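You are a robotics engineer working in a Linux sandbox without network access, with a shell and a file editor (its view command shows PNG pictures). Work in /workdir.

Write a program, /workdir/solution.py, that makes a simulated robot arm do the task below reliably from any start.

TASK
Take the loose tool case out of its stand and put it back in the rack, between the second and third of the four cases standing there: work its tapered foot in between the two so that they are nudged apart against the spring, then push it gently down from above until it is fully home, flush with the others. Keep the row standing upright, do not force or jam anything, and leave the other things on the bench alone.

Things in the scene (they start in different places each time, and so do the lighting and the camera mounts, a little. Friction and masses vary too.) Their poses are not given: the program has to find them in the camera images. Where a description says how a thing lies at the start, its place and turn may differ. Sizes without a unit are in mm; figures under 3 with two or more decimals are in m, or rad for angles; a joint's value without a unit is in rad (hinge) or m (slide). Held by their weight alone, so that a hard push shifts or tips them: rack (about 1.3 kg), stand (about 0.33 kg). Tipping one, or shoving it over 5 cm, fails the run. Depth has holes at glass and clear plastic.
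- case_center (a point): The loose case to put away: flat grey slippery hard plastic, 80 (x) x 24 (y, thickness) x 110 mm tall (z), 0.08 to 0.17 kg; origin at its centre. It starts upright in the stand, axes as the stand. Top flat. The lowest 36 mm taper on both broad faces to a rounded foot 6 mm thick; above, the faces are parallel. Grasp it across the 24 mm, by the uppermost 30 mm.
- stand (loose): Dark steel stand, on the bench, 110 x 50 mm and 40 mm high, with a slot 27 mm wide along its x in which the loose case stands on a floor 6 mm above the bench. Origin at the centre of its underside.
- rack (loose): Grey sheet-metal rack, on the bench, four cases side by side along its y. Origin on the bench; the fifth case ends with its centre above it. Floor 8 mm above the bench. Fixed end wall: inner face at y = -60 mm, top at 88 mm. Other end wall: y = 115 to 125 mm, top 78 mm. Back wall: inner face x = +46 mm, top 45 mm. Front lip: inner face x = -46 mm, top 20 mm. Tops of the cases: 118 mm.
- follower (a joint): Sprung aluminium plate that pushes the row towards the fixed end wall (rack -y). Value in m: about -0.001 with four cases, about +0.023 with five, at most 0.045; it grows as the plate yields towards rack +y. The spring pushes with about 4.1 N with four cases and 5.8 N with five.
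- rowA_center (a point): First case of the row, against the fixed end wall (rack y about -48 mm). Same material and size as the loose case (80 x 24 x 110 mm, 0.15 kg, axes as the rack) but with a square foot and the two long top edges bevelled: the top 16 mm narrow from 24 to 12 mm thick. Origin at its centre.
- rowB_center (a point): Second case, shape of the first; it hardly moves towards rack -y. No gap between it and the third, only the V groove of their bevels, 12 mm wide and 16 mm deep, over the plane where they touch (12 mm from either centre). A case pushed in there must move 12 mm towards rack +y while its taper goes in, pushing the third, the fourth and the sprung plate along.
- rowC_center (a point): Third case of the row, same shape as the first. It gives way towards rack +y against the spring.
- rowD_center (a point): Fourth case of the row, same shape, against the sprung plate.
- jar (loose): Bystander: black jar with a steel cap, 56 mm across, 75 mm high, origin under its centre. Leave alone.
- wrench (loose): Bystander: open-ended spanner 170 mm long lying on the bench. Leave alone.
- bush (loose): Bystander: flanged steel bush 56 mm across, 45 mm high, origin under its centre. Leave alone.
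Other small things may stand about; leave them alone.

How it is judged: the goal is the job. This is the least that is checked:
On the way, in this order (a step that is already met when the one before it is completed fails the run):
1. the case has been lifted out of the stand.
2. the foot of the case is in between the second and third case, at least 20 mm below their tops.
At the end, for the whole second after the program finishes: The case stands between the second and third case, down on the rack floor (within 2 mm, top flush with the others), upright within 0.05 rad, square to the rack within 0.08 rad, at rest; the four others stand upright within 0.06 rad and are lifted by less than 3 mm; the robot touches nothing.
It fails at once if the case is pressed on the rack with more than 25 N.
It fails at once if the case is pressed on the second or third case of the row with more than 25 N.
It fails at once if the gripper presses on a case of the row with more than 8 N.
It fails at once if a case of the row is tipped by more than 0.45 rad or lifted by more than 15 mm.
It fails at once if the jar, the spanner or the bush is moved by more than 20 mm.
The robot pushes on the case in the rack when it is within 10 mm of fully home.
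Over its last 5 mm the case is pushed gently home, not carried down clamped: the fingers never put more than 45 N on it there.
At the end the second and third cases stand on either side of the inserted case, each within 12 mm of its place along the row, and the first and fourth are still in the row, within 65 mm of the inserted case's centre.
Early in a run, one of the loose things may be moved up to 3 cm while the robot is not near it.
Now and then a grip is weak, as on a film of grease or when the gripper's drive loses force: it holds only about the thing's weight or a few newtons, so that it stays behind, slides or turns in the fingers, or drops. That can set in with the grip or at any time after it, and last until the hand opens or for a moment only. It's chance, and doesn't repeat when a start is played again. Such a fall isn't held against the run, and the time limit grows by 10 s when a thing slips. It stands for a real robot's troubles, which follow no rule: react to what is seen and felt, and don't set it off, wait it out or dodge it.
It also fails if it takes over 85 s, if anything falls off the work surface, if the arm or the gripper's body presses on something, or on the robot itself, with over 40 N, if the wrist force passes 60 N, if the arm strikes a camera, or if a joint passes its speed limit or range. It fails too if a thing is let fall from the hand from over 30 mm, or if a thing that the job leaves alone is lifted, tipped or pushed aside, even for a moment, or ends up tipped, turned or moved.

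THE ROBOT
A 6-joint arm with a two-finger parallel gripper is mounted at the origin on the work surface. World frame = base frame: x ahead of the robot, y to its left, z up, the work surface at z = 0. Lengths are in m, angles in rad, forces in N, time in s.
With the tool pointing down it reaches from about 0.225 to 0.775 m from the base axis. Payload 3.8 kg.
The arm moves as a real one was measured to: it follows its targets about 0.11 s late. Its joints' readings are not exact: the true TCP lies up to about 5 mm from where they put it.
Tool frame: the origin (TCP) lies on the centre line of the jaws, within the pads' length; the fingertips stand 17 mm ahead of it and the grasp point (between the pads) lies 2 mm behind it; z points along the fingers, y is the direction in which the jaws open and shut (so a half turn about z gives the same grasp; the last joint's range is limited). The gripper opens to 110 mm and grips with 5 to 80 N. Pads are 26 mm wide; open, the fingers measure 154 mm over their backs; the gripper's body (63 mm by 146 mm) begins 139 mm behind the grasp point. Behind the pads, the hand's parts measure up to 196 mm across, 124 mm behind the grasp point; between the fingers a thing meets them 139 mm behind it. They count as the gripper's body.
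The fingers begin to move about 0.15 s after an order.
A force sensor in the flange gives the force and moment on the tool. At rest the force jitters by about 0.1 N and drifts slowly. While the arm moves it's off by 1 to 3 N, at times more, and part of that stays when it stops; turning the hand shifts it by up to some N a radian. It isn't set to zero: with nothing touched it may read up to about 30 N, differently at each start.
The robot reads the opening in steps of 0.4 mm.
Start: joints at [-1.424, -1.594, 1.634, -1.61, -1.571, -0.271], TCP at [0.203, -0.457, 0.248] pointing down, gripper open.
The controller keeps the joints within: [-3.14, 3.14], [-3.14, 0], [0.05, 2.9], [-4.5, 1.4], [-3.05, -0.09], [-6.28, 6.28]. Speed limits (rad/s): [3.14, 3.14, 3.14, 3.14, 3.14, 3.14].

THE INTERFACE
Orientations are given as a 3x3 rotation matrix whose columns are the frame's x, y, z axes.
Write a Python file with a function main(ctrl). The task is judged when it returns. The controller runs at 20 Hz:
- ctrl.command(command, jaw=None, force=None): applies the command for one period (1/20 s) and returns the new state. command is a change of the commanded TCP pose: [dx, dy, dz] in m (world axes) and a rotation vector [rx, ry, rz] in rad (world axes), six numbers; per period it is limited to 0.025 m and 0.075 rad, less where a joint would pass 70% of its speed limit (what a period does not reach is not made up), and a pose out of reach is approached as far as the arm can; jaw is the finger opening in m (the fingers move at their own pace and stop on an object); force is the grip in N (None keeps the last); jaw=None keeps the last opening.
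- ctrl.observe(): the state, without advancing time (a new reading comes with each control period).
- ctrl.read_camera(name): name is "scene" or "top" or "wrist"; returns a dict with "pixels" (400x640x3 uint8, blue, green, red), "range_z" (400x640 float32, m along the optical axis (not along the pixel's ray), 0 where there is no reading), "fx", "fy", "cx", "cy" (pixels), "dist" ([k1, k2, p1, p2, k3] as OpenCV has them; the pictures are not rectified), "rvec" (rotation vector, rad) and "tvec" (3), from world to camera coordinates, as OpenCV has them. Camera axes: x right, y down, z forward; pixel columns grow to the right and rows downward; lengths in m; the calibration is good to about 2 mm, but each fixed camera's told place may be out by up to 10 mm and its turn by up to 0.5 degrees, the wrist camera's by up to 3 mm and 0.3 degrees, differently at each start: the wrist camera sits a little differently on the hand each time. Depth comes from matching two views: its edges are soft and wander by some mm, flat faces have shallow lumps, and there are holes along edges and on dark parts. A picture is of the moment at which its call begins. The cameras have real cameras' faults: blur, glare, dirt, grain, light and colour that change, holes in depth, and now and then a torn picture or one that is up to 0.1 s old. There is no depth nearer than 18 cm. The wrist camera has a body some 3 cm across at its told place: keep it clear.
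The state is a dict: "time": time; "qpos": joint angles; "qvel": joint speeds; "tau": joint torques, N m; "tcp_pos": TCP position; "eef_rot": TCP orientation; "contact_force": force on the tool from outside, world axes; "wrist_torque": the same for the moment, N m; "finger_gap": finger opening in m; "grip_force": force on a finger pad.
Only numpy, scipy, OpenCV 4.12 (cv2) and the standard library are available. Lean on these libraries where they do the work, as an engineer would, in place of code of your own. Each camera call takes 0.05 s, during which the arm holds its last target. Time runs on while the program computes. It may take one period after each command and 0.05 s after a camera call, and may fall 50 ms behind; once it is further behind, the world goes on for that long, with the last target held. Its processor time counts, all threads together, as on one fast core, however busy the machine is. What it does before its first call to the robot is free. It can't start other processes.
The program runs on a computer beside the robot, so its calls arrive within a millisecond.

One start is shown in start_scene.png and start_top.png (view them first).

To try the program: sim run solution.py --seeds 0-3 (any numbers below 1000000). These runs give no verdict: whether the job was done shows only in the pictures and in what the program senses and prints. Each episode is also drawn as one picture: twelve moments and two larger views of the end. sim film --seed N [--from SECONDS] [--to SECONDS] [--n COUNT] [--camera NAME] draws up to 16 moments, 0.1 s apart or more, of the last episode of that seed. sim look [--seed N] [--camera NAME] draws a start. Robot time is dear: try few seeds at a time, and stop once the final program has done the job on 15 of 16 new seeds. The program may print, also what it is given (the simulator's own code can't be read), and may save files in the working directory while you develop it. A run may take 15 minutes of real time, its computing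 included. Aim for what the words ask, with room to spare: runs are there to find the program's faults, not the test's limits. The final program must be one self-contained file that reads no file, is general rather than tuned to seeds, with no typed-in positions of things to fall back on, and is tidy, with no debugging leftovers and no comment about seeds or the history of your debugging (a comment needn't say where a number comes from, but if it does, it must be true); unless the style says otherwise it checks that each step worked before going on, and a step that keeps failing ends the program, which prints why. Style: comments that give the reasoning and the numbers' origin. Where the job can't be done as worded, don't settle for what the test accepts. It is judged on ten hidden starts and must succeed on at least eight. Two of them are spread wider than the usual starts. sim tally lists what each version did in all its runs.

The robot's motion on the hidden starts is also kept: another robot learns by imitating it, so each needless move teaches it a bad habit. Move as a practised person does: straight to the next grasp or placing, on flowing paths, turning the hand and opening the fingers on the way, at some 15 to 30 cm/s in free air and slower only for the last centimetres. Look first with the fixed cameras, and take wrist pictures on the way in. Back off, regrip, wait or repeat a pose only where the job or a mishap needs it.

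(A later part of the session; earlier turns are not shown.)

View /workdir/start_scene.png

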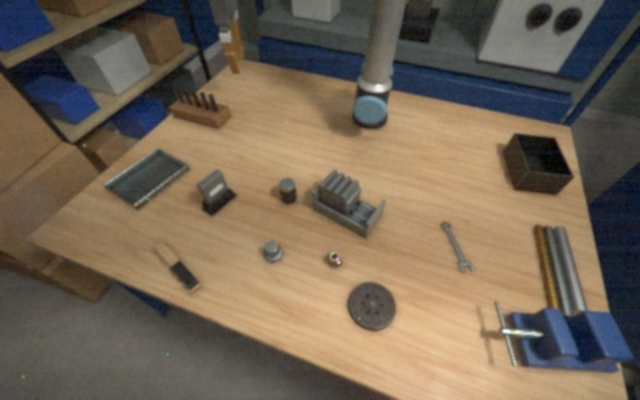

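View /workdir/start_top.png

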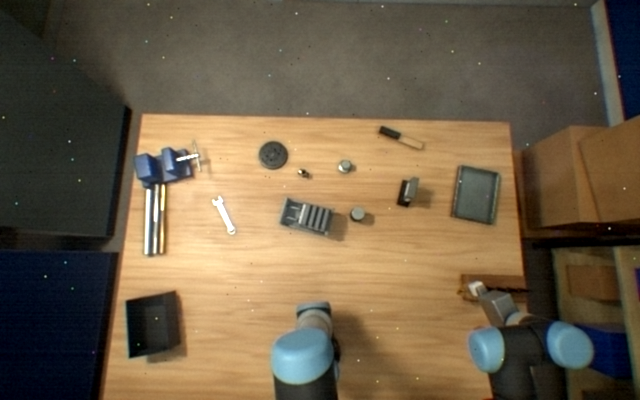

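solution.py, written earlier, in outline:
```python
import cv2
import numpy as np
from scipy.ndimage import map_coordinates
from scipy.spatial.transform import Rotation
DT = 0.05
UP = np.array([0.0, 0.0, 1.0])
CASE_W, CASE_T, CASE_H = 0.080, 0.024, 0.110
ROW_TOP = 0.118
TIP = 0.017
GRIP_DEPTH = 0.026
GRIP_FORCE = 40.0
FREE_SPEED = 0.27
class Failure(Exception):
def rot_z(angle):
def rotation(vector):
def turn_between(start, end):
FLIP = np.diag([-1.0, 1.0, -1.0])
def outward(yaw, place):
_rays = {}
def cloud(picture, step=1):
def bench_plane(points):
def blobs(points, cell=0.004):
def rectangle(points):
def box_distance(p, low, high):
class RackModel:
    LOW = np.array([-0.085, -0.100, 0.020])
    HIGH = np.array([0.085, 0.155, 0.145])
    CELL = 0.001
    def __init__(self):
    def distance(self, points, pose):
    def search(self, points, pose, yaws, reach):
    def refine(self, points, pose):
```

```bash
cd /workdir; cat > solution.py <<'E'
"""Take the loose tool case from its stand and put it into the middle of the sprung row.

The fixed cameras (good to 1-2 cm) say where to go; wrist pictures taken on the way in give
the millimetres. The rack and the held case are measured by the same camera from nearly the
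same place, so the errors of its mount and of the joint readings largely cancel. Only depth is
used, because the colours run from near black to washed out.

The case is wedged in while it is held, let go when the fingertips near the row, and pushed
home with the shut fingertips. If it slides it is gripped anew. If it falls it is looked for
and, should it lie flat, stood up in its stand again.

A "place" is (x, y, z, yaw) of something upright. The case's own frame has its origin in the
middle of its top face, with the axes of the task's description.
"""
import itertools
from collections import namedtuple

import cv2
import numpy as np
from scipy.ndimage import map_coordinates
from scipy.spatial.transform import Rotation

cv2.setNumThreads(1)  # the time of all threads counts, so more of them gain nothing

# From the task's description (m, s).
DT = 0.05
CASE_W, CASE_T, CASE_H = 0.080, 0.024, 0.110
STAND_TOP = 0.116   # top of the case in its stand
ROW_TOP = 0.118
GROOVE_Y = -0.012   # rack y of the plane where the second and third case touch
TIP = 0.017         # fingertips ahead of the TCP
PAD = 0.013         # half a pad's width

# Chosen.
GRIP_DEPTH = 0.026  # pads on the uppermost 30 mm, with 4 mm left for the camera's error
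GRIP_FORCE = 40.0   # N; carries the 5-11 N of wedging without sliding
OPENING = 0.060     # 18 mm free on either side of the case
AJAR = 0.040        # lets go, but still fences the case in
CARRY_GAP = 0.026   # foot above the row on the way: all that the case can slide in the pads
TIP_GAP = 0.008     # fingertips above what they must not touch: twice the camera's error
FREE_SPEED = 0.27   # m/s
JAM_FORCE = 16.0    # N; above the 11 N peak of wedging, well below the 25 N allowed

UP = np.array([0.0, 0.0, 1.0])
# Turns an upright frame into the tool frame that points down it, the camera on its +x side.
FLIP = np.diag([-1.0, 1.0, -1.0])


class Failure(Exception):
    """A step keeps failing: the program ends."""


class CaseLost(Exception):
    """The case is not where it was thought to be and has to be looked for."""


# ---------------------------------------------------------------------------- geometry

def rotation(vector):
    return cv2.Rodrigues(np.asarray(vector, float))[0]


def rot_z(angle):
    return rotation([0.0, 0.0, angle])


def turn_between(start, end):
    return Rotation.from_matrix(end @ start.T).as_rotvec()


def facing_out(place):
    """Upright frame square to a place; of the two, the one whose x points away from the base.

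    The hand starts with its camera on that side, so this one needs the least turning.
    """
    radial = np.arctan2(place[1], place[0])
    return rot_z(radial + (place[3] - radial + np.pi / 2) % np.pi - np.pi / 2)


def box_distance(p, low, high):
    """Signed distance of points p = (xs, ys, zs) from a box, exact beside its faces."""
    x, y, z = (np.maximum(low[i] - p[i], p[i] - high[i]) for i in range(3))
    return np.maximum(np.maximum(x, y), z)


def case_distance(points):
    """Signed distance from the loose case, in its frame."""
    p = points.T
    body = box_distance(p, (-CASE_W / 2, -CASE_T / 2, -CASE_H), (CASE_W / 2, CASE_T / 2, 0))
    # Each broad face comes in by 9 mm over the lowest 36 mm, to 3 mm from the middle.
    taper = ((np.abs(p[1]) - 0.003) * 36 - (p[2] + CASE_H) * 9) / np.hypot(36, 9)
    return np.maximum(body, taper)


def rack_distance(p):
    """Signed distance from the rack with four cases. Sizes not told are read off depth pictures."""
    parts = [((-0.054, -0.070, 0), (0.054, -0.060, 0.088)),   # fixed end wall
             ((-0.054, 0.115, 0), (0.054, 0.125, 0.078)),     # other end wall
             ((0.046, -0.070, 0), (0.054, 0.125, 0.045)),     # back wall
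             ((-0.040, 0.036, 0), (0.040, 0.046, 0.098)),     # sprung plate
             ((-0.040, -0.060, 0), (0.040, 0.036, 0.102))]    # the row below its bevels
    field = np.inf
    for low, high in parts:
        field = np.minimum(field, box_distance(p, low, high))
    for y in (-0.048, -0.024, 0.0, 0.024):
        body = box_distance(p, (-0.040, y - 0.012, 0), (0.040, y + 0.012, ROW_TOP))
        bevel = ((np.abs(p[1] - y) - 0.006) * 16 + (p[2] - ROW_TOP) * 6) / np.hypot(16, 6)
        field = np.minimum(field, np.maximum(body, bevel))
    return field


def stand_distance(p):
    """Signed distance from the walls round the stand's slot (sizes not told: as for the rack)."""
    p = np.abs(p[0]), np.abs(p[1]), p[2]
    return np.minimum(box_distance(p, (-1, 0.0135, 0), (0.043, 0.019, 0.040)),
                      box_distance(p, (0.043, -1, 0), (0.048, 0.019, 0.029)))


def wedge_offset(depth):
    """How far towards the spring the case must be when its foot is `depth` below the row's top.

    The second case does not yield, so the case has to slide along it: 3 mm by the time the foot
    passes the bevel's end (16 mm), 12 mm when the whole taper has (16 + 36 mm). One more
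    millimetre keeps any error on the side that gives way.
    """
    return np.interp(depth, [0.004, 0.016, 0.052], [0.0, 0.004, 0.013])


# ---------------------------------------------------------------------------- point clouds

_rays = {}


def camera_matrix(picture):
    return np.array([[picture["fx"], 0, picture["cx"]], [0, picture["fy"], picture["cy"]], [0, 0, 1]])


def cloud(picture, step=1):
    """World points of every step-th pixel that has a depth."""
    key = picture["fx"], picture["cx"], step
    if key not in _rays:
        rows, columns = picture["range_z"].shape
        pixels = np.mgrid[0:rows:step, 0:columns:step][::-1].reshape(2, -1).T.astype(np.float32)
        flat = cv2.undistortPoints(pixels[:, None].copy(), camera_matrix(picture),
                                   np.asarray(picture["dist"], float))[:, 0]
        _rays[key] = np.c_[flat, np.ones(len(flat))]
    depth = picture["range_z"][::step, ::step].ravel()
    seen = depth > 0
    return (_rays[key][seen] * depth[seen, None] - picture["tvec"]) @ rotation(picture["rvec"])


def bench_height(points, where):
    """Height at which a cloud shows the bench at `where`; the cameras' errors shift and tilt it."""
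    low = points[np.abs(points[:, 2]) < 0.03][::11]
    plane = np.zeros(3)
    for tolerance in (0.015, 0.008, 0.005):
        if len(low) < 30:
            break
        a = np.c_[low[:, :2], np.ones(len(low))]
        plane = np.linalg.lstsq(a, low[:, 2], rcond=None)[0]
        low = low[np.abs(low[:, 2] - a @ plane) < tolerance]
    return where[..., :2] @ plane[:2] + plane[2]


def workspace(points):
    """The points in front of the robot and about within its reach, with z counted from the bench."""
    radius = np.hypot(points[:, 0], points[:, 1])
    points = points[(radius > 0.2) & (radius < 0.89) & (points[:, 0] > 0) & (points[:, 2] > -0.04)]
    points[:, 2] -= bench_height(points, points)
    return points


def near(points, centre, radius, low, high):
    points = points[(points[:, 2] > low) & (points[:, 2] < high)]
    return points[np.hypot(points[:, 0] - centre[0], points[:, 1] - centre[1]) < radius]


def thinned(points, count):
    return points[::len(points) // count + 1]


def blobs(points, cell=0.004):
    """Groups of points that hang together seen from above, the largest first."""
    if len(points) == 0:
        return []
    i, j = ((points[:, :2] - points[:, :2].min(0)) / cell).astype(int).T
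    grid = np.zeros((i.max() + 1, j.max() + 1), np.uint8)
    grid[i, j] = 1
    labels = cv2.connectedComponents(cv2.dilate(grid, np.ones((3, 3), np.uint8)))[1][i, j]
    counts = np.bincount(labels)
    return [points[labels == n] for n in np.argsort(-counts) if counts[n] >= 50]


def rectangle(points):
    """Centre, direction, length and width of the least rectangle round points, strays left out."""
    xy = thinned(points, 1500)[:, :2]
    angles = np.arange(0, np.pi / 2, 0.02)
    cos, sin = np.cos(angles), np.sin(angles)
    u0, u1 = np.percentile(np.c_[cos, sin] @ xy.T, [2, 98], axis=1)
    v0, v1 = np.percentile(np.c_[-sin, cos] @ xy.T, [2, 98], axis=1)
    i = np.argmin((u1 - u0) * (v1 - v0))
    centre = rot_z(angles[i])[:2, :2] @ [(u0[i] + u1[i]) / 2, (v0[i] + v1[i]) / 2]
    length, width = u1[i] - u0[i], v1[i] - v0[i]
    if length >= width:
        return centre, angles[i], length, width
    return centre, angles[i] - np.pi / 2, width, length


def register(distance, pose, deltas):
    """Pose that lays points on a surface; `deltas` are the steps for the numerical slopes.

    Gauss-Newton with a robust weight that narrows to the depth noise, since soft edges put
    many points on no surface. The fixed number of rounds keeps it within a control period.
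    """
    pose, deltas = np.array(pose, float), np.diag(deltas)
    for scale in (0.004, 0.003, 0.002, 0.002, 0.0015, 0.0015, 0.0015):
        error = distance(pose)
        slope = np.array([distance(pose + delta) - error for delta in deltas])
        weighted = slope / (1 + (error / scale) ** 2) ** 2
        damping = 1e-7 * np.eye(len(pose))  # leaves alone what the points say nothing about
        pose -= deltas @ np.linalg.solve(weighted @ slope.T + damping, weighted @ error)
    return pose


class Shape:
    """Something that stands on the bench, as a table of distances from its surface."""

    CELL = 0.001

    def __init__(self, distance, low, high):
        self.low = np.array(low)
        axes = [np.arange(a, b, self.CELL, dtype=np.float32) for a, b in zip(low, high)]
        self.field = distance(np.meshgrid(*axes, indexing="ij", sparse=True)).astype(np.float32)

    def cells(self, points, place):
        return ((points - place[:3]) @ rot_z(place[3]) - self.low) / self.CELL

    def search(self, points, place, turn, reach):
        """(score, place) that suits the points best, out of a grid of turns and shifts."""
        points = thinned(points, 300)
        shifts = np.arange(-reach, reach + 1e-6, 0.004)
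        steps = np.round(shifts / self.CELL).astype(int)[:, None]
        last = np.array(self.field.shape) - 1
        found = []
        for yaw in place[3] + np.arange(-turn, turn + 1e-6, 0.06):
            i, j, k = np.round(self.cells(points, np.r_[place[:3], yaw])).astype(int).T
            distance = self.field[np.clip(i - steps, 0, last[0])[:, None],
                                  np.clip(j - steps, 0, last[1])[None], np.clip(k, 0, last[2])]
            score = np.maximum(1 - np.abs(distance) / 0.006, 0).mean(-1)
            a, b = np.unravel_index(score.argmax(), score.shape)
            found.append((score[a, b], np.r_[place[:3] + rot_z(yaw) @ [shifts[a], shifts[b], 0], yaw]))
        return max(found, key=lambda f: f[0])

    def refine(self, points, place):
        """(share of the points within 2 mm of the surface, place), from a start a few mm off."""
        points = thinned(points, 2500)

        def distance(trial):
            return map_coordinates(self.field, self.cells(points, trial).T, order=1, mode="nearest")

        place = register(distance, place, [3e-4, 3e-4, 3e-4, 5e-3])
        return np.mean(np.abs(distance(place)) < 0.002), place


# ---------------------------------------------------------------------------- finding things

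def survey(points, rack_shape):
    """Candidates (score, place) for the case's top and for the rack in a fixed camera's cloud."""
    cases, racks = [], []
    # Only the cases reach this height; the rack's walls and the bystanders stay below it.
    for blob in blobs(points[(points[:, 2] > 0.097) & (points[:, 2] < 0.14)]):
        centre, yaw, length, width = rectangle(blob)
        top = np.percentile(blob[:, 2], 80)
        if abs(top - STAND_TOP) > 0.01 or np.hypot(*centre) > 0.8:
            continue
        if 0.05 < length < 0.1 and 0.014 < width < 0.045:
            cases.append((-abs(length - CASE_W) - abs(width - CASE_T), np.r_[centre, top, yaw]))
        elif 0.07 < length < 0.13 and 0.055 < width < 0.1:
            # The row is nearly square from above; the end walls tell which way it runs.
            around = near(points, centre, 0.16, 0.055, ROW_TOP + 0.006)
            for angle in yaw + np.arange(4) * np.pi / 2:
                origin = np.r_[centre, 0] - rot_z(angle) @ [0, GROOVE_Y, 0]
                racks.append(rack_shape.search(around, np.r_[origin, angle], 0.06, 0.008))
    return cases, racks


def standing_case(points, guess):
    """Place of the top of the case in its stand from a wrist cloud, or None."""
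    top = bench_height(points, guess) + STAND_TOP
    for blob in blobs(near(points, guess, 0.11, top - 0.006, top + 0.006), 0.002):
        centre, _, length, width = rectangle(blob)
        # 6 cm: the fixed camera's error, plus the 3 cm by which the stand may have been moved.
        if 0.068 < length < 0.085 and 0.015 < width < 0.03 and np.hypot(*(centre - guess[:2])) < 0.06:
            axis = np.linalg.eigh(np.cov(blob[:, :2].T))[1][:, 1]
            return np.r_[centre, np.median(blob[:, 2]), np.arctan2(axis[1], axis[0])]
    return None


Hold = namedtuple("Hold", "x z tilt")


def held_top(hand):
    """Middle and slope of the case's top between the fingers (upright hand frame), or None.

    The pads leave the case just these three ways to move.
    """
    # The strip of the top that the fingers leave in view from end to end.
    strip = hand[(np.abs(hand - [0, 0.002, 0]) < [0.07, 0.006, 0.045]).all(1)][:, [0, 2]]
    if len(strip) < 100:
        return None
    tilts = np.arange(-0.6, 0.61, 0.04)
    heights = np.c_[-np.sin(tilts), np.cos(tilts)] @ strip.T
    level = np.abs(heights - np.median(heights, axis=1, keepdims=True)) < 0.0015
    on_top = level[level.sum(1).argmax()]
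    for _ in range(2):
        if on_top.sum() < 80:
            return None
        slope, offset = np.polyfit(*strip[on_top].T, 1)
        on_top = np.abs(strip[:, 1] - slope * strip[:, 0] - offset) < 0.002
    ends, tilt = np.percentile(strip[on_top, 0], [1, 99]), np.arctan(slope)
    if not 0.068 < np.ptp(ends) / np.cos(tilt) < 0.088:
        return None
    # Depth lumps and the camera's mount fake slopes of about 0.01 rad; those are not followed.
    return Hold(ends.mean(), offset + slope * ends.mean(), tilt if abs(tilt) > 0.02 else 0.0)


def flat_faces(points):
    """The two largest planes among the points (RANSAC), as (upward normal, points on it)."""
    random = np.random.default_rng(0)
    for _ in range(2):
        if len(points) < 80:
            return
        a, b, c = points[random.integers(len(points), size=(3, 150))]
        normals = np.cross(b - a, c - a)
        size = np.linalg.norm(normals, axis=1)
        off = np.abs(points @ normals.T - (a * normals).sum(1))
        on = off < 0.0015 * size
        on = on[:, on.sum(0).argmax()]
        if on.sum() < 60:
            return
        normal = np.linalg.eigh(np.cov(points[on].T))[1][:, 0]
        yield normal * np.copysign(1, normal[2]), points[on]
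        points = points[~on]


def case_poses_on(normal, face):
    """The poses (top, rot) in which the case would show this face."""
    frame = Rotation.align_vectors([normal], [UP])[0].as_matrix()
    local = face @ frame
    centre, angle, _, width = rectangle(local)
    middle = frame @ np.r_[centre, local[:, 2].mean()]
    along, across = (frame @ rot_z(angle)).T[:2]
    if width > 0.035:   # a broad face, whose flat part has its middle 4 cm below the top
        for z in (along, -along, across, -across):
            yield middle - normal * CASE_T / 2 + z * 0.04, np.c_[np.cross(normal, z), normal, z]
    else:               # the top or a narrow side
        yield middle, np.c_[along, across, normal]
        for z in (along, -along):
            yield middle - normal * CASE_W / 2 + z * 0.05, np.c_[normal, np.cross(z, normal), z]


def seen_through(picture, top, rot):
    """Share of a supposed case that cannot be there, because the camera sees what is behind it."""
    grid = np.mgrid[-0.036:0.037:0.006, -0.008:0.009:0.008, -0.106:0:0.006].reshape(3, -1).T
    inside = grid[case_distance(grid) < -0.002] @ rot.T + top
    pixels = cv2.projectPoints(inside, picture["rvec"], picture["tvec"],
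                               camera_matrix(picture), picture["dist"])[0][:, 0]
    column, row = np.clip(np.round(pixels).astype(int), 0, np.array(picture["range_z"].shape[::-1]) - 1).T
    depth = inside @ rotation(picture["rvec"])[2] + picture["tvec"][2]
    return np.mean(picture["range_z"][row, column] > depth + 0.005)


def fallen_case(picture, points, new_points):
    """Pose (top, rot) of the case however it lies, or None.

    `new_points` are those of `points` where nothing stood at the start.
    """
    best_score, best = 150, None    # 150 points are about half of the smallest face
    for blob in blobs(new_points)[:3]:
        for normal, face in flat_faces(blob):
            for top, rot in case_poses_on(normal, face):
                close = thinned(points[case_distance((points - top) @ rot) < 0.015], 1500)
                change = register(
                    lambda c: case_distance((close - top - c[:3]) @ rotation(c[3:]) @ rot),
                    np.zeros(6), [3e-4] * 3 + [5e-3] * 3)
                pose = top + change[:3], rotation(change[3:]) @ rot
                on_surface = np.abs(case_distance((new_points - pose[0]) @ pose[1])) < 0.002
                score = on_surface.sum() * (1 - 5 * seen_through(picture, *pose))
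                if score > best_score:
                    best_score, best = score, pose
    return best


# ---------------------------------------------------------------------------- grasping a fallen case

Grasp = namedtuple("Grasp", "pos rot width opening straight")


def grasps():
    """Tool poses in the case's frame, best first. Only a `straight` one serves for the rack."""
    for half_turn in (np.eye(3), rot_z(np.pi)):
        yield Grasp(UP * (TIP - GRIP_DEPTH), half_turn @ FLIP, CASE_T, OPENING, True)
    for angle, side, half_turn in itertools.product((0.8, 0.5, 1.0), (1, -1), (0, np.pi)):
        # Over a top corner, for a case that rests on its narrow side.
        rot = rotation([0, side * angle, 0]) @ rot_z(half_turn) @ FLIP
        yield Grasp(np.array([side * 0.022, 0, -0.014]), rot, CASE_T, OPENING, False)
    for angle, out, side, turn in itertools.product((0.8, 0.95, 0.6, 1.1, 0.3), (0.004, 0.0135), (1, -1), (1, -1)):
        # Across the 80 mm, for a case that lies flat. The slant shares the quarter turn between
        # picking up and setting down; `out` keeps the fingers' corners off the bench.
        rot = rotation([-side * angle, 0, 0]) @ rot_z(turn * np.pi / 2) @ FLIP
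        yield Grasp(np.array([0, side * out, -0.038]), rot, CASE_W, 0.108, False)


def hand_hits(points, pos, rot, inner, opening):
    """Whether the hand, lowered onto a pose with its pads between two openings, meets points."""
    for height in np.arange(0, 0.1, 0.015):
        x, y, z = ((points - pos - UP * height) @ rot).T
        back = TIP - z
        # The fingers thicken from the tips to the 196 mm of the hand's widest part.
        fingers = ((back > 0) & (back < 0.14) & (np.abs(x) < PAD + 0.003 + 0.05 * back)
                   & (np.abs(y) > inner / 2) & (np.abs(y) < opening / 2 + 0.008 + 0.3 * back))
        # The body, and the camera that stands 7 cm out on its -x side.
        body = (back > 0.13) & (np.abs(y) < 0.105) & (x < 0.045) & (x > np.where(back > 0.18, -0.1, -0.045))
        if np.count_nonzero(fingers | body) > 6:    # fewer are stray depth readings
            return True
    return False


def arm_pose(joints):
    """TCP position, orientation and Jacobian. The joint readings fit a UR5e's link lengths."""
    links = zip(joints, (0.1625, 0, 0, 0.1333, 0.0997, 0.0996 + 0.2242), (0, -0.425, -0.3922, 0, 0, 0),
                np.array([1, 0, 0, 1, -1, 0]) * np.pi / 2)
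    pos, rot, axes, origins = np.zeros(3), rot_z(np.pi), [], []
    for angle, offset, length, twist in links:
        axes.append(rot[:, 2])
        origins.append(pos)
        rot = rot @ rot_z(angle)
        pos = pos + rot @ [length, 0, offset]
        rot = rot @ rotation([twist, 0, 0])
    return pos, rot @ rot_z(np.pi / 2), np.c_[np.cross(axes, pos - np.array(origins)), axes].T


def can_follow(joints, poses):
    """Whether the arm can go straight through the poses, well within its joints' ranges."""
    low, high = [-3.0, -3.0, 0.4, -4.3, -2.7, -6.0], [3.0, -0.1, 2.7, 1.2, -0.45, 6.0]
    for goal, goal_rot in poses:
        start, start_rot, _ = arm_pose(joints)
        turn = turn_between(start_rot, goal_rot)
        for share in np.repeat(np.linspace(0.125, 1, 8), 2):
            pos, rot, jacobian = arm_pose(joints)
            error = np.r_[start + share * (goal - start) - pos,
                          turn_between(rot, rotation(share * turn) @ start_rot)]
            joints = joints + np.linalg.lstsq(jacobian, error, rcond=None)[0]
            if (joints < low).any() or (joints > high).any() or rot[2, 2] > -0.4:
                return False
    return True


# ---------------------------------------------------------------------------- the robot

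class Move:
    """A straight shift and turn that speeds up smoothly, cruises and slows down smoothly."""

    ACCELERATION = 0.6  # m/s^2, the mean over a ramp
    TURN_RATE = 0.8     # rad/s, about half of what a command may ask

    def __init__(self, shift, turn, speed):
        self.shift, self.turn, self.time = shift, turn, 0.0
        length = max(np.linalg.norm(shift), np.linalg.norm(turn) * speed / self.TURN_RATE)
        self.ramp = max(min(speed / self.ACCELERATION, np.sqrt(length / self.ACCELERATION)), 0.15)
        self.duration = max(length / speed, self.ramp) + self.ramp

    def left(self):
        """Share of the move that is still to come."""
        def covered(time):
            u = np.clip(time / self.ramp, 0, 1)
            return self.ramp * (u ** 3 - u ** 4 / 2) + max(time - self.ramp, 0)

        braking = self.duration - self.ramp
        return 1 - (covered(self.time) - covered(self.time - braking)) / braking


View = namedtuple("View", "picture world hand")


class Robot:
    """Arm, hand and wrist camera. Moves may overlap, which rounds corners and blends corrections in."""

    def __init__(self, ctrl):
        self.ctrl = ctrl
        self.state = ctrl.observe()
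        self.pos, self.rot = self.state["tcp_pos"].copy(), self.state["eef_rot"].copy()  # as commanded
        self.goal, self.goal_rot = self.pos, self.rot
        self.stride = np.zeros(3)
        self.moves = []
        self.jaw = self.grip = None
        self.holding = None     # width of what should be between the pads
        self.forces = [self.state["contact_force"]]
        self.mount = None
        self.camera_error = 0.0

    @property
    def gap(self):
        return self.state["finger_gap"]

    def lift_force(self, periods=1):
        """Upward force on the hand. It has no true zero: only differences mean something."""
        return np.mean(self.forces[-periods:], axis=0)[2]

    def to_go(self):
        """Level distance from the goal."""
        return np.linalg.norm((self.goal - self.pos)[:2])

    def aim(self, pos, rot=None, speed=FREE_SPEED):
        """Begin a move from the present goal to a new one, on top of those under way."""
        rot = self.goal_rot if rot is None else rot
        self.moves.append(Move(pos - self.goal, turn_between(self.goal_rot, rot), speed))
        self.goal, self.goal_rot = np.array(pos, float), rot

    def step(self):
        pos, rot = self.goal, self.goal_rot
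        for move in reversed(self.moves):
            move.time += DT
            pos, rot = pos - move.shift * move.left(), rotation(-move.turn * move.left()) @ rot
        self.moves = [move for move in self.moves if move.time < move.duration]
        self.stride = pos - self.pos
        command = np.r_[self.stride, turn_between(self.rot, rot)]
        self.state = self.ctrl.command(command, jaw=self.jaw, force=self.grip)
        self.pos, self.rot = pos, rot
        self.forces.append(self.state["contact_force"])
        if self.holding and self.gap < self.holding - 0.010:
            self.holding = None
            raise CaseLost("the case has slipped out of the fingers")

    def guide(self, pos):
        """One period straight to `pos`, giving up the moves under way."""
        self.moves, self.goal, self.goal_rot = [], pos, self.rot
        self.step()

    def run(self, until=lambda: False):
        while self.moves and not until():
            self.step()

    def wait(self, seconds, until=lambda: False):
        for _ in range(round(seconds / DT)):
            if until():
                break
            self.step()

    def brake(self):
        self.guide(self.pos + 0.7 * self.stride)
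        while np.linalg.norm(self.stride) > 0.001:
            self.guide(self.pos + 0.6 * self.stride)

    def lower(self, height, speed, limit):
        """Go straight down to a height; False if more than `limit` newtons stop the hand first."""
        zero = self.lift_force(3)
        self.aim(np.r_[self.goal[:2], height], speed=speed)
        self.run(lambda: self.lift_force() - zero > limit)
        if not self.moves:
            return True
        self.guide(self.state["tcp_pos"] + UP * 0.001)  # take back what the arm has not yet followed
        return False

    def close(self, width):
        """Grip, and check that something of that width is held."""
        self.jaw, self.grip = 0.0, GRIP_FORCE
        self.wait(1.5, lambda: self.gap < width + 0.004 and self.state["grip_force"] > 3.0)
        self.step()
        if abs(self.gap - width) > 0.006:   # the pads give by about 2 mm
            raise CaseLost("the fingers did not close on the case")
        self.holding = width

    def release(self, opening):
        self.holding, self.jaw = None, opening
        free = min(self.gap + 0.006, opening - 0.002)
        self.wait(1.0, lambda: self.gap > free)

    def look(self):
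        """A wrist picture with its points in the world and in the upright hand frame."""
        picture = self.ctrl.read_camera("wrist")
        camera_rot = rotation(picture["rvec"]).T
        camera_pos = -camera_rot @ picture["tvec"]
        if self.mount is None:  # the first picture is taken at rest
            self.mount = camera_rot.T @ (self.pos - camera_pos), camera_rot.T @ self.rot
        # A picture may be old, but comes with the pose it was taken from, and so does the hand.
        pos, rot = camera_pos + camera_rot @ self.mount[0], camera_rot @ self.mount[1]
        points = cloud(picture, 2) - rot[:, 1] * self.camera_error
        return View(picture, points, (points - pos) @ rot @ FLIP)

    def calibrate(self):
        """Find the camera's sideways error: the open pads lie evenly about the tool's axis."""
        for _ in range(3):
            hand = self.look().hand
            tips = hand[(np.abs(hand[:, 2]) < 0.008) & (hand[:, 0] > -0.02) & (hand[:, 0] < 0.005), 1]
            pads = [tips[np.abs(tips - side * self.gap / 2) < 0.008] for side in (1, -1)]
            if min(map(len, pads)) >= 10:
                self.camera_error = (np.median(pads[0]) + np.median(pads[1])) / 2
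                return


# ---------------------------------------------------------------------------- the job

class Job:
    def __init__(self, ctrl):
        # The tables are made before the first call to the robot, while time is free.
        self.rack_shape = Shape(rack_distance, (-0.085, -0.100, 0.020), (0.085, 0.155, 0.145))
        self.stand_shape = Shape(stand_distance, (-0.070, -0.045, 0.0), (0.070, 0.045, 0.060))
        self.ctrl = ctrl
        self.robot = Robot(ctrl)
        self.stand = None       # place of the case's top when it is in the stand
        self.rack = None        # place of the rack's origin
        self.at_start = None    # the fixed cameras' points before anything was touched
        self.hold = None

    def note(self, text):
        print(f"{self.robot.state['time']:5.1f} s  {text}")

    def run(self):
        self.first_look()
        fetch = self.take_from_stand
        for _ in range(5):
            try:
                fetch()
                self.carry()
                self.insert()
                break
            except CaseLost as reason:
                self.note(f"{reason}; looking for it")
                fetch = self.take_from_anywhere
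        else:
            raise Failure("the case was lost five times")
        self.push_home()

    # ------------------------------------------------------------------------ looking

    def first_look(self):
        self.robot.calibrate()
        cases, racks = [], []
        for _ in range(4):
            clouds = [workspace(cloud(self.ctrl.read_camera(name))) for name in ("scene", "top")]
            for points in clouds:
                new_cases, new_racks = survey(points, self.rack_shape)
                cases, racks = cases + new_cases, racks + new_racks
            if cases and racks:
                self.stand, self.rack = (max(found, key=lambda f: f[0])[1] for found in (cases, racks))
                self.at_start = np.vstack(clouds)
                return
        raise Failure(f"the fixed cameras do not show the {'rack' if cases else 'loose case'}")

    def see_rack(self, view):
        """Correct the rack's place from a wrist picture; False if the picture does not show it well."""
        floor = bench_height(view.world, self.rack)
        points = near(view.world, self.rack, 0.18, floor + 0.055, floor + ROW_TOP + 0.004)
        # Things beside the rack's path would pull at the fit.
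        points = points[(np.abs((points - self.rack[:3]) @ rot_z(self.rack[3]) - [0, 0.027, 0])[:, :2]
                         < [0.095, 0.14]).all(1)]
        if len(points) < 600:
            return False
        # The rack may have been moved by more than the 24 mm from one groove to the next,
        # so the search is wide, and the end walls settle which groove is which.
        place = self.rack_shape.search(points, np.r_[self.rack[:2], floor, self.rack[3]], 0.18, 0.048)[1]
        own = np.abs(self.rack_shape.cells(points, place) / self.rack_shape.field.shape - 0.5).max(1) < 0.45
        if own.sum() < 600:
            return False
        share, place = self.rack_shape.refine(points[own], place)
        if share < 0.75:    # a sound picture gives about 0.9
            return False
        self.rack = place
        return True

    def see_stand(self, view):
        """Correct the stand's place, if the picture shows it empty: a falling case may knock it."""
        floor = bench_height(view.world, self.stand)
        points = near(view.world, self.stand, 0.065, floor + 0.026, floor + 0.05)
        if len(points) > 150:
            place = self.stand_shape.search(points, np.r_[self.stand[:2], floor, self.stand[3]], 0.24, 0.02)[1]
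            share, place = self.stand_shape.refine(points, place)
            if share > 0.7:
                self.stand = np.r_[place[:2], floor + STAND_TOP, place[3]]

    def see_hold(self, view):
        """Note how the case sits in the fingers; False if its top is not seen there."""
        hold = held_top(view.hand)
        self.hold = hold or self.hold
        return hold is not None

    # ------------------------------------------------------------------------ the plain course

    def take_from_stand(self):
        robot = self.robot
        robot.jaw = OPENING

        def aim(height, speed=FREE_SPEED):
            robot.aim(self.stand[:3] + UP * height, facing_out(self.stand) @ FLIP, speed)

        def look(height):
            place = standing_case(robot.look().world, self.stand)
            if place is not None:
                self.stand = place
                aim(height)
            return place is not None

        hover, down = 0.065, TIP - GRIP_DEPTH
        aim(hover)
        robot.run(lambda: robot.to_go() < 0.12)
        look(hover)
        robot.run(lambda: robot.to_go() < 0.025)
        if not any(look(hover) for _ in range(3)):
            raise CaseLost("the wrist camera does not show the case in its stand")
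        robot.run(lambda: robot.to_go() < 0.02)     # a large correction has to be over first
        aim(down, 0.12)
        robot.run(lambda: robot.pos[2] < self.stand[2] + 0.05)
        look(down)
        # The fingers start 0.15 s after the order, by when the arm has arrived.
        robot.run(lambda: robot.pos[2] < robot.goal[2] + 0.001)
        self.grip_case()

    def grip_case(self):
        self.robot.close(CASE_T)
        self.hold = Hold(0.0, GRIP_DEPTH - TIP, 0.0)    # as aimed at, until a picture says better

    def hand_at(self, depth):
        """Tool pose that has the case upright in the groove, its foot `depth` below the row's top."""
        top = self.rack[:3] + rot_z(self.rack[3]) @ [0, GROOVE_Y + wedge_offset(depth), ROW_TOP - depth + CASE_H]
        hand = facing_out(self.rack) @ rotation([0, self.hold.tilt, 0])
        return top - hand @ [self.hold.x, 0, self.hold.z], hand @ FLIP

    def foot_depth(self):
        return self.hand_at(0.0)[0][2] - self.robot.pos[2]

    def carry(self):
        """Lift the case and bring it over the groove in one arc."""
        robot = self.robot
        start = robot.goal
        lift = max(self.hand_at(-CARRY_GAP)[0][2] - start[2], 0.06)
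        robot.aim(start + UP * lift)
        robot.run(lambda: robot.pos[2] > start[2] + 0.3 * lift)
        self.see_hold(robot.look())
        slid = GRIP_DEPTH - TIP - self.hold.z
        if slid > 0.012:    # half the pads' hold is gone, and the case is still over its place
            robot.brake()
            robot.lower(start[2] + slid, 0.05, 6.0)
            raise CaseLost("the case slid in the fingers and was set down")
        # The level move gathers speed only when the foot is above the jar's 75 mm. Out of the
        # rack, or from close beside it, the foot has to be above the row first.
        beside_rack = np.linalg.norm((start - self.rack[:3])[:2]) < 0.17
        robot.run(lambda: robot.pos[2] > start[2] + (0.85 if beside_rack else 0.5) * lift)
        robot.aim(*self.hand_at(-CARRY_GAP))
        for distance in (0.13, 0.06, 0.02):
            robot.run(lambda: robot.to_go() < distance)
            view = robot.look()
            self.see_hold(view)
            self.see_rack(view)
            robot.aim(*self.hand_at(-CARRY_GAP))

    def line_up(self):
        """Come down to 5 mm over the groove, correcting by a last picture on the way."""
        robot = self.robot
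        robot.run(lambda: robot.to_go() < 0.012)
        robot.aim(*self.hand_at(-0.005), speed=0.06)
        robot.run(lambda: robot.pos[2] < robot.goal[2] + 0.012)
        for _ in range(5):
            view = robot.look()
            if self.see_hold(view) & self.see_rack(view):
                robot.aim(*self.hand_at(-0.005))
                robot.run()
                return
            robot.wait(0.1)
        raise Failure("the wrist camera does not show the rack and the held case clearly")

    def insert(self):
        robot = self.robot
        self.line_up()
        zero = robot.lift_force(4)
        for _ in range(6):
            outcome = self.wedge(zero)
            if outcome == "in":
                return
            if outcome == "slid":
                self.note("the case slides in the fingers; gripping it anew")
                self.regrip()
            else:
                self.note("the case sticks; backing off")
                robot.aim(robot.pos + UP * (self.foot_depth() + CARRY_GAP), speed=0.08)
                robot.run()
                self.line_up()
                zero = robot.lift_force(4)
        raise Failure("the case does not go in between the second and third")

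    def wedge(self, zero):
        """Work the case down until the fingertips near the row. Returns "in", "slid" or "stuck"."""
        robot, first = self.robot, self.hold
        depth = start = self.foot_depth()
        end = start + robot.pos[2] - (self.rack[2] + ROW_TOP + TIP + TIP_GAP)
        base, along_row = robot.pos, rot_z(self.rack[3])[:, 1]
        speed, unseen, since_look = 0.0, 0, 0
        while depth < end:
            # Slow until the foot has parted the two; the last term brakes for the end.
            speed = min(speed + 0.008, np.interp(depth, [0.015, 0.05], [0.025, 0.045]),
                        np.sqrt(0.2 * (end - depth)))
            depth = min(depth + speed * DT, end)
            robot.guide(base - UP * (depth - start) + along_row * (wedge_offset(depth) - wedge_offset(start)))
            if robot.lift_force() - zero > JAM_FORCE:
                robot.guide(robot.state["tcp_pos"])
                return "stuck"
            # Sliding in the pads feels just like sliding into the row, so it has to be seen.
            since_look += 1
            doubt = unseen or robot.state["grip_force"] < 0.8 * GRIP_FORCE or self.hold.z > first.z + 0.002
            if since_look >= (4 if doubt else 10) or depth == end:
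                since_look = 0
                # A top that has risen far is too near the camera to have a depth.
                unseen = 0 if self.see_hold(robot.look()) else unseen + 1
                if (unseen > 1 or self.hold.z > first.z + 0.008 or abs(self.hold.tilt - first.tilt) > 0.06
                        or abs(self.hold.x - first.x) > 0.005):
                    return "slid"
        return "in"

    def regrip(self):
        """With the case standing in the groove, open a little and take it by its top again."""
        robot = self.robot
        robot.release(AJAR)
        for _ in range(4):
            if self.see_hold(robot.look()):
                break
            robot.aim(robot.pos + UP * 0.012)
            robot.run()
        else:
            raise CaseLost("the case is no longer between the fingers")
        hand = robot.rot @ FLIP
        robot.aim(robot.pos + hand @ [self.hold.x, 0, self.hold.z + TIP - GRIP_DEPTH])
        robot.aim(np.r_[robot.goal[:2], max(robot.goal[2], self.rack[2] + ROW_TOP + TIP + TIP_GAP)])
        robot.run()
        self.grip_case()
        self.see_hold(robot.look())
        robot.aim(*self.hand_at(self.foot_depth()), speed=0.03)
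        robot.run()

    def push_home(self):
        """Let go, and press the case down with the fingertips side by side on its top."""
        robot = self.robot
        proud = CASE_H - self.foot_depth()
        robot.release(AJAR)
        for limit in (8.0, 12.0, 15.0):     # N; sliding in takes 2-3 N, so 8 N mean the floor
            home = self.rack[:3] + UP * (ROW_TOP + TIP)
            robot.aim(home + UP * (proud + TIP_GAP), facing_out(self.rack) @ FLIP, 0.15)
            robot.run(lambda: robot.pos[2] > robot.goal[2] - 0.006)
            robot.jaw, robot.grip = 0.002, 10.0
            robot.run()
            robot.wait(1.0, lambda: robot.gap < 0.012)
            zero, speed = robot.lift_force(3), 0.0
            # The floor's height is known to 4 mm. Against it the force grows by some 5 N a
            # millimetre, so at 10 mm/s the arm's lag adds about 5 N to the limit.
            while robot.lift_force() - zero < limit and robot.pos[2] > home[2] - 0.009:
                speed = min(speed + 0.01, np.interp(robot.pos[2] - home[2], [0.004, 0.012], [0.010, 0.040]))
                robot.guide(robot.pos - UP * speed * DT)
            robot.aim(robot.pos + UP * 0.06, speed=0.18)
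            robot.run()
            proud = self.standing_proud()
            if proud < 0.0012:  # 2 mm are allowed; the depth's lumps are some 0.5 mm
                self.note(f"the case is home, its top {proud * 1000:+.1f} mm from the others'")
                return
            self.note(f"the case stands {proud * 1000:.1f} mm proud; pushing again")
        raise Failure("the case does not go fully home")

    def standing_proud(self):
        """Height of the inserted case's top over those of its two neighbours."""
        for _ in range(4):
            view = self.robot.look()
            points = view.world[view.hand[:, 2] < -TIP - 0.005]
            x, y, z = ((points - self.rack[:3]) @ rot_z(self.rack[3])).T
            row = (np.abs(x) < 0.032) & (z > ROW_TOP - 0.02)
            tops = [z[row & (np.abs(y - middle) < 0.003)] for middle in (-CASE_T, 0.0, CASE_T)]
            if min(map(len, tops)) >= 10:
                second, own, third = map(np.median, tops)
                if abs(second - third) > 0.003 or own < min(second, third) - 0.003:
                    raise Failure("the row does not stand level round the case")
                return own - (second + third) / 2
        raise Failure("the wrist camera does not show whether the case is flush")

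    # ------------------------------------------------------------------------ after a fall

    def new_points(self, points):
        """The points that are clearly higher than anything that stood near them at the start."""
        cell, size = 0.005, 400

        def index(p):
            return tuple(np.clip(p[:, :2] / cell + size / 2, 0, size - 1).astype(int).T)

        before = self.at_start[self.at_start[:, 2] < 0.16]  # higher up was the robot itself
        # Where the case stood, only the stand counts.
        before = before[(before[:, 2] < 0.04) | (np.linalg.norm(before[:, :2] - self.stand[:2], axis=1) > 0.065)]
        heights = np.zeros((size, size), np.float32)
        np.maximum.at(heights, index(before), before[:, 2])
        heights = cv2.dilate(heights, np.ones((5, 5), np.uint8))    # for the fixed cameras' error
        return points[points[:, 2] - bench_height(points, points) > heights[index(points)] + 0.009]

    def spot_case(self):
        """(pose of the case or None, the points round it) from a wrist picture."""
        view = self.robot.look()
        self.see_stand(view)
        points = view.world[view.hand[:, 2] < -TIP - 0.008]     # without the fingers
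        points = near(points, self.robot.pos, 0.35, -0.02, 0.26)
        # One point to each 2.5 mm cube, so that counts stand for areas.
        points = points[np.unique(np.round(points / 0.0025) @ [1e6, 1e3, 1], return_index=True)[1]]
        raised = points[points[:, 2] > bench_height(points, points) + 0.006]
        return fallen_case(view.picture, raised, self.new_points(points)), points

    def look_from(self, where, height):
        """Bring the hand, pointing down, to where its camera is over a spot."""
        robot = self.robot
        radius, heading = np.hypot(*where[:2]), np.arctan2(where[1], where[0])
        pos = rot_z(heading) @ [np.clip(radius - 0.06, 0.28, 0.7), 0, height]
        if robot.pos[2] < height - 0.03:
            robot.aim(np.r_[robot.goal[:2], height])
            robot.run(lambda: robot.pos[2] > height - 0.03)
        robot.aim(pos, rot_z(heading) @ FLIP)
        robot.run()
        robot.wait(0.1)

    def find_case(self):
        """Pose of the case at rest, seen from close by, and the points round it."""
        robot, last, tried = self.robot, None, 0
        for _ in range(8):
            pose, points = self.spot_case()
            if pose is None:
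                # Not under the hand: go to whatever is new in a fixed camera's picture.
                scene = workspace(cloud(self.ctrl.read_camera(("scene", "top")[tried % 2])))
                found = blobs(self.new_points(scene[scene[:, 2] < 0.16]))
                self.look_from(found[min(tried // 2, len(found) - 1)].mean(0) if found else robot.pos, 0.3)
                tried += 1
            else:
                middle = pose[0] - pose[1][:, 2] * CASE_H / 2
                if np.linalg.norm((middle - robot.pos)[:2]) > 0.11:
                    self.look_from(middle, max(0.22, pose[0][2] + 0.08))
                elif last is not None and np.linalg.norm(pose[0] - last[0]) < 0.004:
                    return pose, points
            last = pose
        raise Failure("the fallen case is not to be found")

    def plan_grasp(self, top, rot, points):
        """A grasp that is free and within reach, and the case's turn for setting it into the stand."""
        robot = self.robot
        floor = bench_height(points, top)
        points = near(points, top, 0.3, floor + 0.008, 1.0)
        distance = case_distance((points - top) @ rot)
        own, others = points[distance < 0.002], points[distance > 0.008]
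        plans = []
        for rank, grasp in enumerate(grasps()):
            pos, tool = top + rot @ grasp.pos, rot @ grasp.rot
            lowest = pos[2] + TIP * tool[2, 2] - PAD * abs(tool[2, 0]) - (grasp.opening / 2 + 0.005) * abs(tool[2, 1])
            if (tool[2, 2] > -0.55 or lowest < floor + 0.002
                    or hand_hits(own, pos, tool, grasp.opening - 0.004, grasp.opening)
                    or hand_hits(others, pos, tool, grasp.width, grasp.opening)):
                continue
            for half_turn in (0, np.pi):
                upright = rot_z(self.stand[3] + half_turn)
                if grasp.straight:
                    onward = [self.hand_at(-CARRY_GAP)]
                else:
                    placed = self.stand[:3] + upright @ grasp.pos
                    onward = [(placed + UP * 0.14, upright @ grasp.rot), (placed, upright @ grasp.rot)]
                turning = sum(np.linalg.norm(turn_between(tool, other)) for other in (robot.rot, onward[0][1]))
                path = [(pos + UP * 0.15, tool), (pos, tool)] + onward
                plans.append((0.1 * rank + turning - 10 * grasp.straight, grasp, upright, path))
        for _, grasp, upright, path in sorted(plans, key=lambda plan: plan[0]):
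            if can_follow(robot.state["qpos"], path):
                return grasp, upright
        raise Failure("the case has fallen where the hand cannot get at it")

    def take_from_anywhere(self):
        """End with the case held by its top, wherever and however it has come to lie."""
        robot = self.robot
        self.hold = Hold(0.0, GRIP_DEPTH - TIP, 0.0)
        robot.holding = None
        robot.brake()
        robot.release(OPENING)
        robot.aim(np.r_[robot.pos[:2], max(robot.pos[2] + 0.04, STAND_TOP + 0.07)])
        robot.run()
        for _ in range(3):
            (top, rot), points = self.find_case()
            if rot[2, 2] > np.cos(0.1):     # so small a lean is as likely an error of the fit
                rot = rot_z(np.arctan2(rot[1, 0], rot[0, 0]))
            grasp, upright = self.plan_grasp(top, rot, points)
            pos = top + rot @ grasp.pos
            robot.jaw = grasp.opening
            # A slanted hand turns high above everything; a straight one only has to clear the case.
            robot.aim(np.r_[pos[:2], pos[2] + 0.065 if grasp.straight else max(pos[2] + 0.065, 0.19)], rot @ grasp.rot)
            robot.run(lambda: all(move.left() < 0.03 for move in robot.moves))
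            robot.aim(pos + UP * 0.03)
            robot.run()
            robot.lower(pos[2], 0.04, 8.0)
            if grasp.straight:
                self.grip_case()
                return
            self.note("the case has toppled; standing it up in the stand")
            # Should the bench have stopped the hand, the grasp is that much off the plan.
            grasp = grasp._replace(pos=rot.T @ (robot.pos - top))
            robot.wait(0.1)
            robot.close(grasp.width)
            self.stand_up(grasp, upright)
        raise Failure("the case does not stay upright in the stand")

    def stand_up(self, grasp, upright):
        """Set a case that is held aslant into the stand, and get the hand clear and upright."""
        robot = self.robot
        placed = self.stand[:3] + upright @ grasp.pos
        robot.aim(np.r_[robot.pos[:2], max(robot.pos[2] + 0.08, 0.23)])  # room to swing over the row
        robot.run(lambda: robot.pos[2] > robot.goal[2] - 0.03)
        robot.aim(placed + UP * 0.14, upright @ grasp.rot)
        robot.run(lambda: all(move.left() < 0.03 for move in robot.moves))
        # The slot is only 6 mm longer than the case; if the foot lands on an end wall, feel along.
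        for shift in (0.0, 0.004, -0.004, 0.008, -0.008):
            robot.aim(placed + upright[:, 0] * shift + UP * 0.04)
            robot.run()
            robot.wait(0.15)
            robot.lower(placed[2] - 0.002, 0.03, 5.0)
            if robot.pos[2] < placed[2] + 0.01:
                break
        else:
            raise Failure("the case does not go back into its stand")
        robot.release(grasp.opening)
        robot.wait(0.15)
        robot.aim(robot.pos + UP * 0.12)
        robot.run(lambda: robot.pos[2] > robot.goal[2] - 0.03)
        robot.jaw = OPENING
        robot.aim(self.stand[:3] + UP * 0.085, facing_out(self.stand) @ FLIP)
        robot.run()


def main(ctrl):
    job = Job(ctrl)
    try:
        job.run()
    except Failure as reason:
        job.note(f"stopped: {reason}")
E
cat > dev/fault.py <<'E'

# ---- development only: lets go of the case on purpose, to exercise the recovery
import os as _o
_cmd=_Rec.command
def _faulty(s,cmd,jaw=None,force=None):
    st=s.c.observe()
    d=s.__dict__
    if 'p0' not in d and st['grip_force']>20: d['p0']=st['tcp_pos'].copy()
    if 'p0' in d and 'n' not in d and (TRIGGER)(st['tcp_pos']-d['p0'],st): d['n']=0
    if 'n' in d and d['n']<HOLD:
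        d['n']+=1; jaw=0.032
    return _cmd(s,cmd,jaw,force)
_Rec.command=_faulty
E
cd dev; cat > t6.py <<'E'
import sys;sys.path.insert(0,'..')
from solution import *;import pickle,time
np.set_printoptions(precision=4,suppress=True,linewidth=170)
M=Shape(rack_distance, (-0.085, -0.100, 0.020), (0.085, 0.155, 0.145))
for i in range(12):
    d=pickle.load(open(f'g{i}.pkl','rb'));t=time.process_time()
    for n in('scene','top'):
        c,r=survey(workspace(cloud(d[n])),M);print(i,n,[(round(a,3),b) for a,b in c],[round(a,2) for a,b in r],max(r,key=lambda f:f[0])[1])
    print(time.process_time()-t)
s=d['s'];print(arm_pose(s['qpos'])[:2],s['tcp_pos'],s['eef_rot'])
E
python3 t6.py; cd ..; (cat solution.py dev/rec.py dev/fault.py; echo "TRIGGER=lambda d,st: np.hypot(d[0],d[1])>0.03; HOLD=6") > dev/x.py; sim run dev/x.py --seeds 12-14
```

```text
0 scene [(np.float64(-0.003), array([ 0.5662, -0.0954,  0.1151,  0.32  ]))] [np.float32(0.45), np.float32(0.72), np.float32(0.48), np.float32(0.61)] [0.6232 0.2199 0.     0.2   ]
0 top [(np.float64(-0.012), array([ 0.5528, -0.0852,  0.1127,  0.24  ]))] [np.float32(0.39), np.float32(0.63), np.float32(0.41), np.float32(0.58)] [0.6127 0.2331 0.     0.22  ]
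0.22666248200000005
1 scene [(np.float64(-0.007), array([ 0.5675, -0.2335,  0.1152,  0.06  ]))] [np.float32(0.53), np.float32(0.63), np.float32(0.49), np.float32(0.67)] [0.45   0.186  0.     6.0524]
1 top [(np.float64(-0.008), array([ 0.5798, -0.2278,  0.1175,  0.12  ]))] [np.float32(0.43), np.float32(0.52), np.float32(0.42), np.float32(0.59)] [0.4628 0.1921 0.     6.0524]
0.14058385399999995
2 scene [(np.float64(-0.009), array([ 0.4566, -0.1854,  0.115 , -0.2908]))] [np.float32(0.49), np.float32(0.65), np.float32(0.47), np.float32(0.7)] [0.5533 0.1877 0.     6.0724]
2 top [(np.float64(-0.012), array([ 0.4545, -0.1836,  0.117 , -0.3108]))] [np.float32(0.38), np.float32(0.51), np.float32(0.38), np.float32(0.58)] [0.5556 0.188  0.     6.0124]
0.14019764
3 scene [(np.float64(-0.016), array([ 0.5499, -0.2878,  0.1171, -0.2908]))] [np.float32(0.54), np.float32(0.64), np.float32(0.51), np.float32(0.71)] [0.4553 0.259  0.     6.2124]
3 top [(np.float64(-0.02), array([ 0.5471, -0.2823,  0.1133, -0.3508]))] [np.float32(0.4), np.float32(0.52), np.float32(0.4), np.float32(0.61)] [0.4581 0.2634 0.     6.1724]
0.14004659299999989
4 scene [(np.float64(-0.011), array([ 0.4646, -0.1398,  0.1152,  0.24  ]))] [np.float32(0.48), np.float32(0.63), np.float32(0.46), np.float32(0.69)] [0.4973 0.2112 0.     6.0924]
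4 top [(np.float64(-0.018), array([ 0.4829, -0.1429,  0.1142,  0.18  ]))] [np.float32(0.37), np.float32(0.5), np.float32(0.36), np.float32(0.58)] [0.5144 0.207  0.     6.0524]
0.13939718999999995
5 scene [(np.float64(-0.013), array([ 0.4781, -0.2092,  0.1141, -0.0508]))] [np.float32(0.42), np.float32(0.56), np.float32(0.39), np.float32(0.61)] [0.4952 0.019  0.     6.3324]
5 top [(np.float64(-0.019), array([ 0.4788, -0.2153,  0.1142, -0.0308]))] [np.float32(0.36), np.float32(0.51), np.float32(0.36), np.float32(0.51)] [ 0.4952 -0.0105  0.      3.1816]
0.1414228249999998
6 scene [(np.float64(-0.012), array([ 0.6437, -0.27  ,  0.1164,  0.    ]))] [np.float32(0.5), np.float32(0.62), np.float32(0.48), np.float32(0.67)] [0.6155 0.0979 0.     6.2724]
6 top [(np.float64(-0.007), array([ 0.6338, -0.2723,  0.1148, -0.1308]))] [np.float32(0.4), np.float32(0.56), np.float32(0.4), np.float32(0.49)] [ 0.6055  0.0971  0.     -0.06  ]
0.15629149899999994
7 scene [(np.float64(-0.008), array([ 0.626 , -0.3239,  0.1152,  0.38  ]))] [np.float32(0.42), np.float32(0.71), np.float32(0.45), np.float32(0.62)] [0.5924 0.1372 0.     0.12  ]
7 top [(np.float64(-0.015), array([ 0.6404, -0.3259,  0.1193,  0.28  ]))] [np.float32(0.42), np.float32(0.6), np.float32(0.42), np.float32(0.58)] [0.6146 0.1378 0.     0.04  ]
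0.12907456800000006
8 scene [(np.float64(-0.003), array([ 0.5641, -0.2233,  0.1148, -0.1308]))] [np.float32(0.46), np.float32(0.7), np.float32(0.49), np.float32(0.61)] [0.5314 0.1925 0.     0.12  ]
8 top [(np.float64(-0.012), array([ 0.5553, -0.2214,  0.1148, -0.2308]))] [np.float32(0.41), np.float32(0.61), np.float32(0.41), np.float32(0.54)] [0.5285 0.1891 0.     0.1   ]
0.14200741400000005
9 scene [(np.float64(-0.013), array([ 0.5542, -0.2602,  0.116 , -0.4108]))] [np.float32(0.46), np.float32(0.6), np.float32(0.44), np.float32(0.69)] [0.5509 0.2646 0.     6.0924]
9 top [(np.float64(-0.015), array([ 0.557 , -0.2607,  0.1168, -0.3308]))] [np.float32(0.38), np.float32(0.52), np.float32(0.4), np.float32(0.62)] [0.5523 0.2559 0.     6.2124]
0.12917763999999998
10 scene [(np.float64(-0.004), array([ 0.5144, -0.2782,  0.1152,  0.32  ]))] [np.float32(0.46), np.float32(0.6), np.float32(0.45), np.float32(0.66)] [0.6186 0.0136 0.     6.1124]
10 top [(np.float64(-0.007), array([ 0.5154, -0.2806,  0.1153,  0.34  ]))] [np.float32(0.37), np.float32(0.53), np.float32(0.38), np.float32(0.57)] [0.6206 0.0059 0.     6.0724]
0.143309817
11 scene [(np.float64(-0.016), array([ 0.5626, -0.3407,  0.114 ,  0.1   ]))] [np.float32(0.5), np.float32(0.6), np.float32(0.46), np.float32(0.64)] [0.4188 0.2397 0.     6.0524]
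11 top [(np.float64(-0.009), array([ 0.556 , -0.3306,  0.1165,  0.1   ]))] [np.float32(0.41), np.float32(0.5), np.float32(0.42), np.float32(0.6)] [0.4103 0.2476 0.     6.1524]
0.13829857599999995
(array([ 0.2022, -0.457 ,  0.2481]), array([[-0.4058,  0.914 , -0.    ],
       [ 0.914 ,  0.4058, -0.    ],
       [-0.    , -0.    , -1.    ]])) [ 0.2029 -0.457   0.2481] [[-0.4058  0.914  -0.    ]
 [ 0.914   0.4058 -0.    ]
 [-0.     -0.     -1.    ]]
seed 12: ran (7.5 s, 0.05 s of it while the program computed)
  peaks (forces smoothed over 0.04 s; joint_speed as a share of its limit): {'wrist_N': 2.91, 'joint_speed': 0.22}
  printed:
      5.0 s  the case has slipped out of the fingers; looking for it
      6.0 s  stopped: the case has fallen where the hand cannot get at it
    saved 13
seed 13: ran (7.45 s)
  peaks (forces smoothed over 0.04 s; joint_speed as a share of its limit): {'wrist_N': 3.01, 'joint_speed': 0.21}
  printed:
      5.0 s  the case has slipped out of the fingers; looking for it
      6.0 s  stopped: the case has fallen where the hand cannot get at it
    saved 12
seed 14: ran (7.3 s)
  peaks (forces smoothed over 0.04 s; joint_speed as a share of its limit): {'wrist_N': 2.78, 'joint_speed': 0.21}
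  printed:
      4.8 s  the case has slipped out of the fingers; looking for it
      5.9 s  stopped: the case has fallen where the hand cannot get at it
    saved 14
seed 12 drawn, picture: /workdir/pics/film_27_12.png
seed 13 drawn, picture: /workdir/pics/film_27_13.png
seed 14 drawn, picture: /workdir/pics/film_27_14.png
3 run
```

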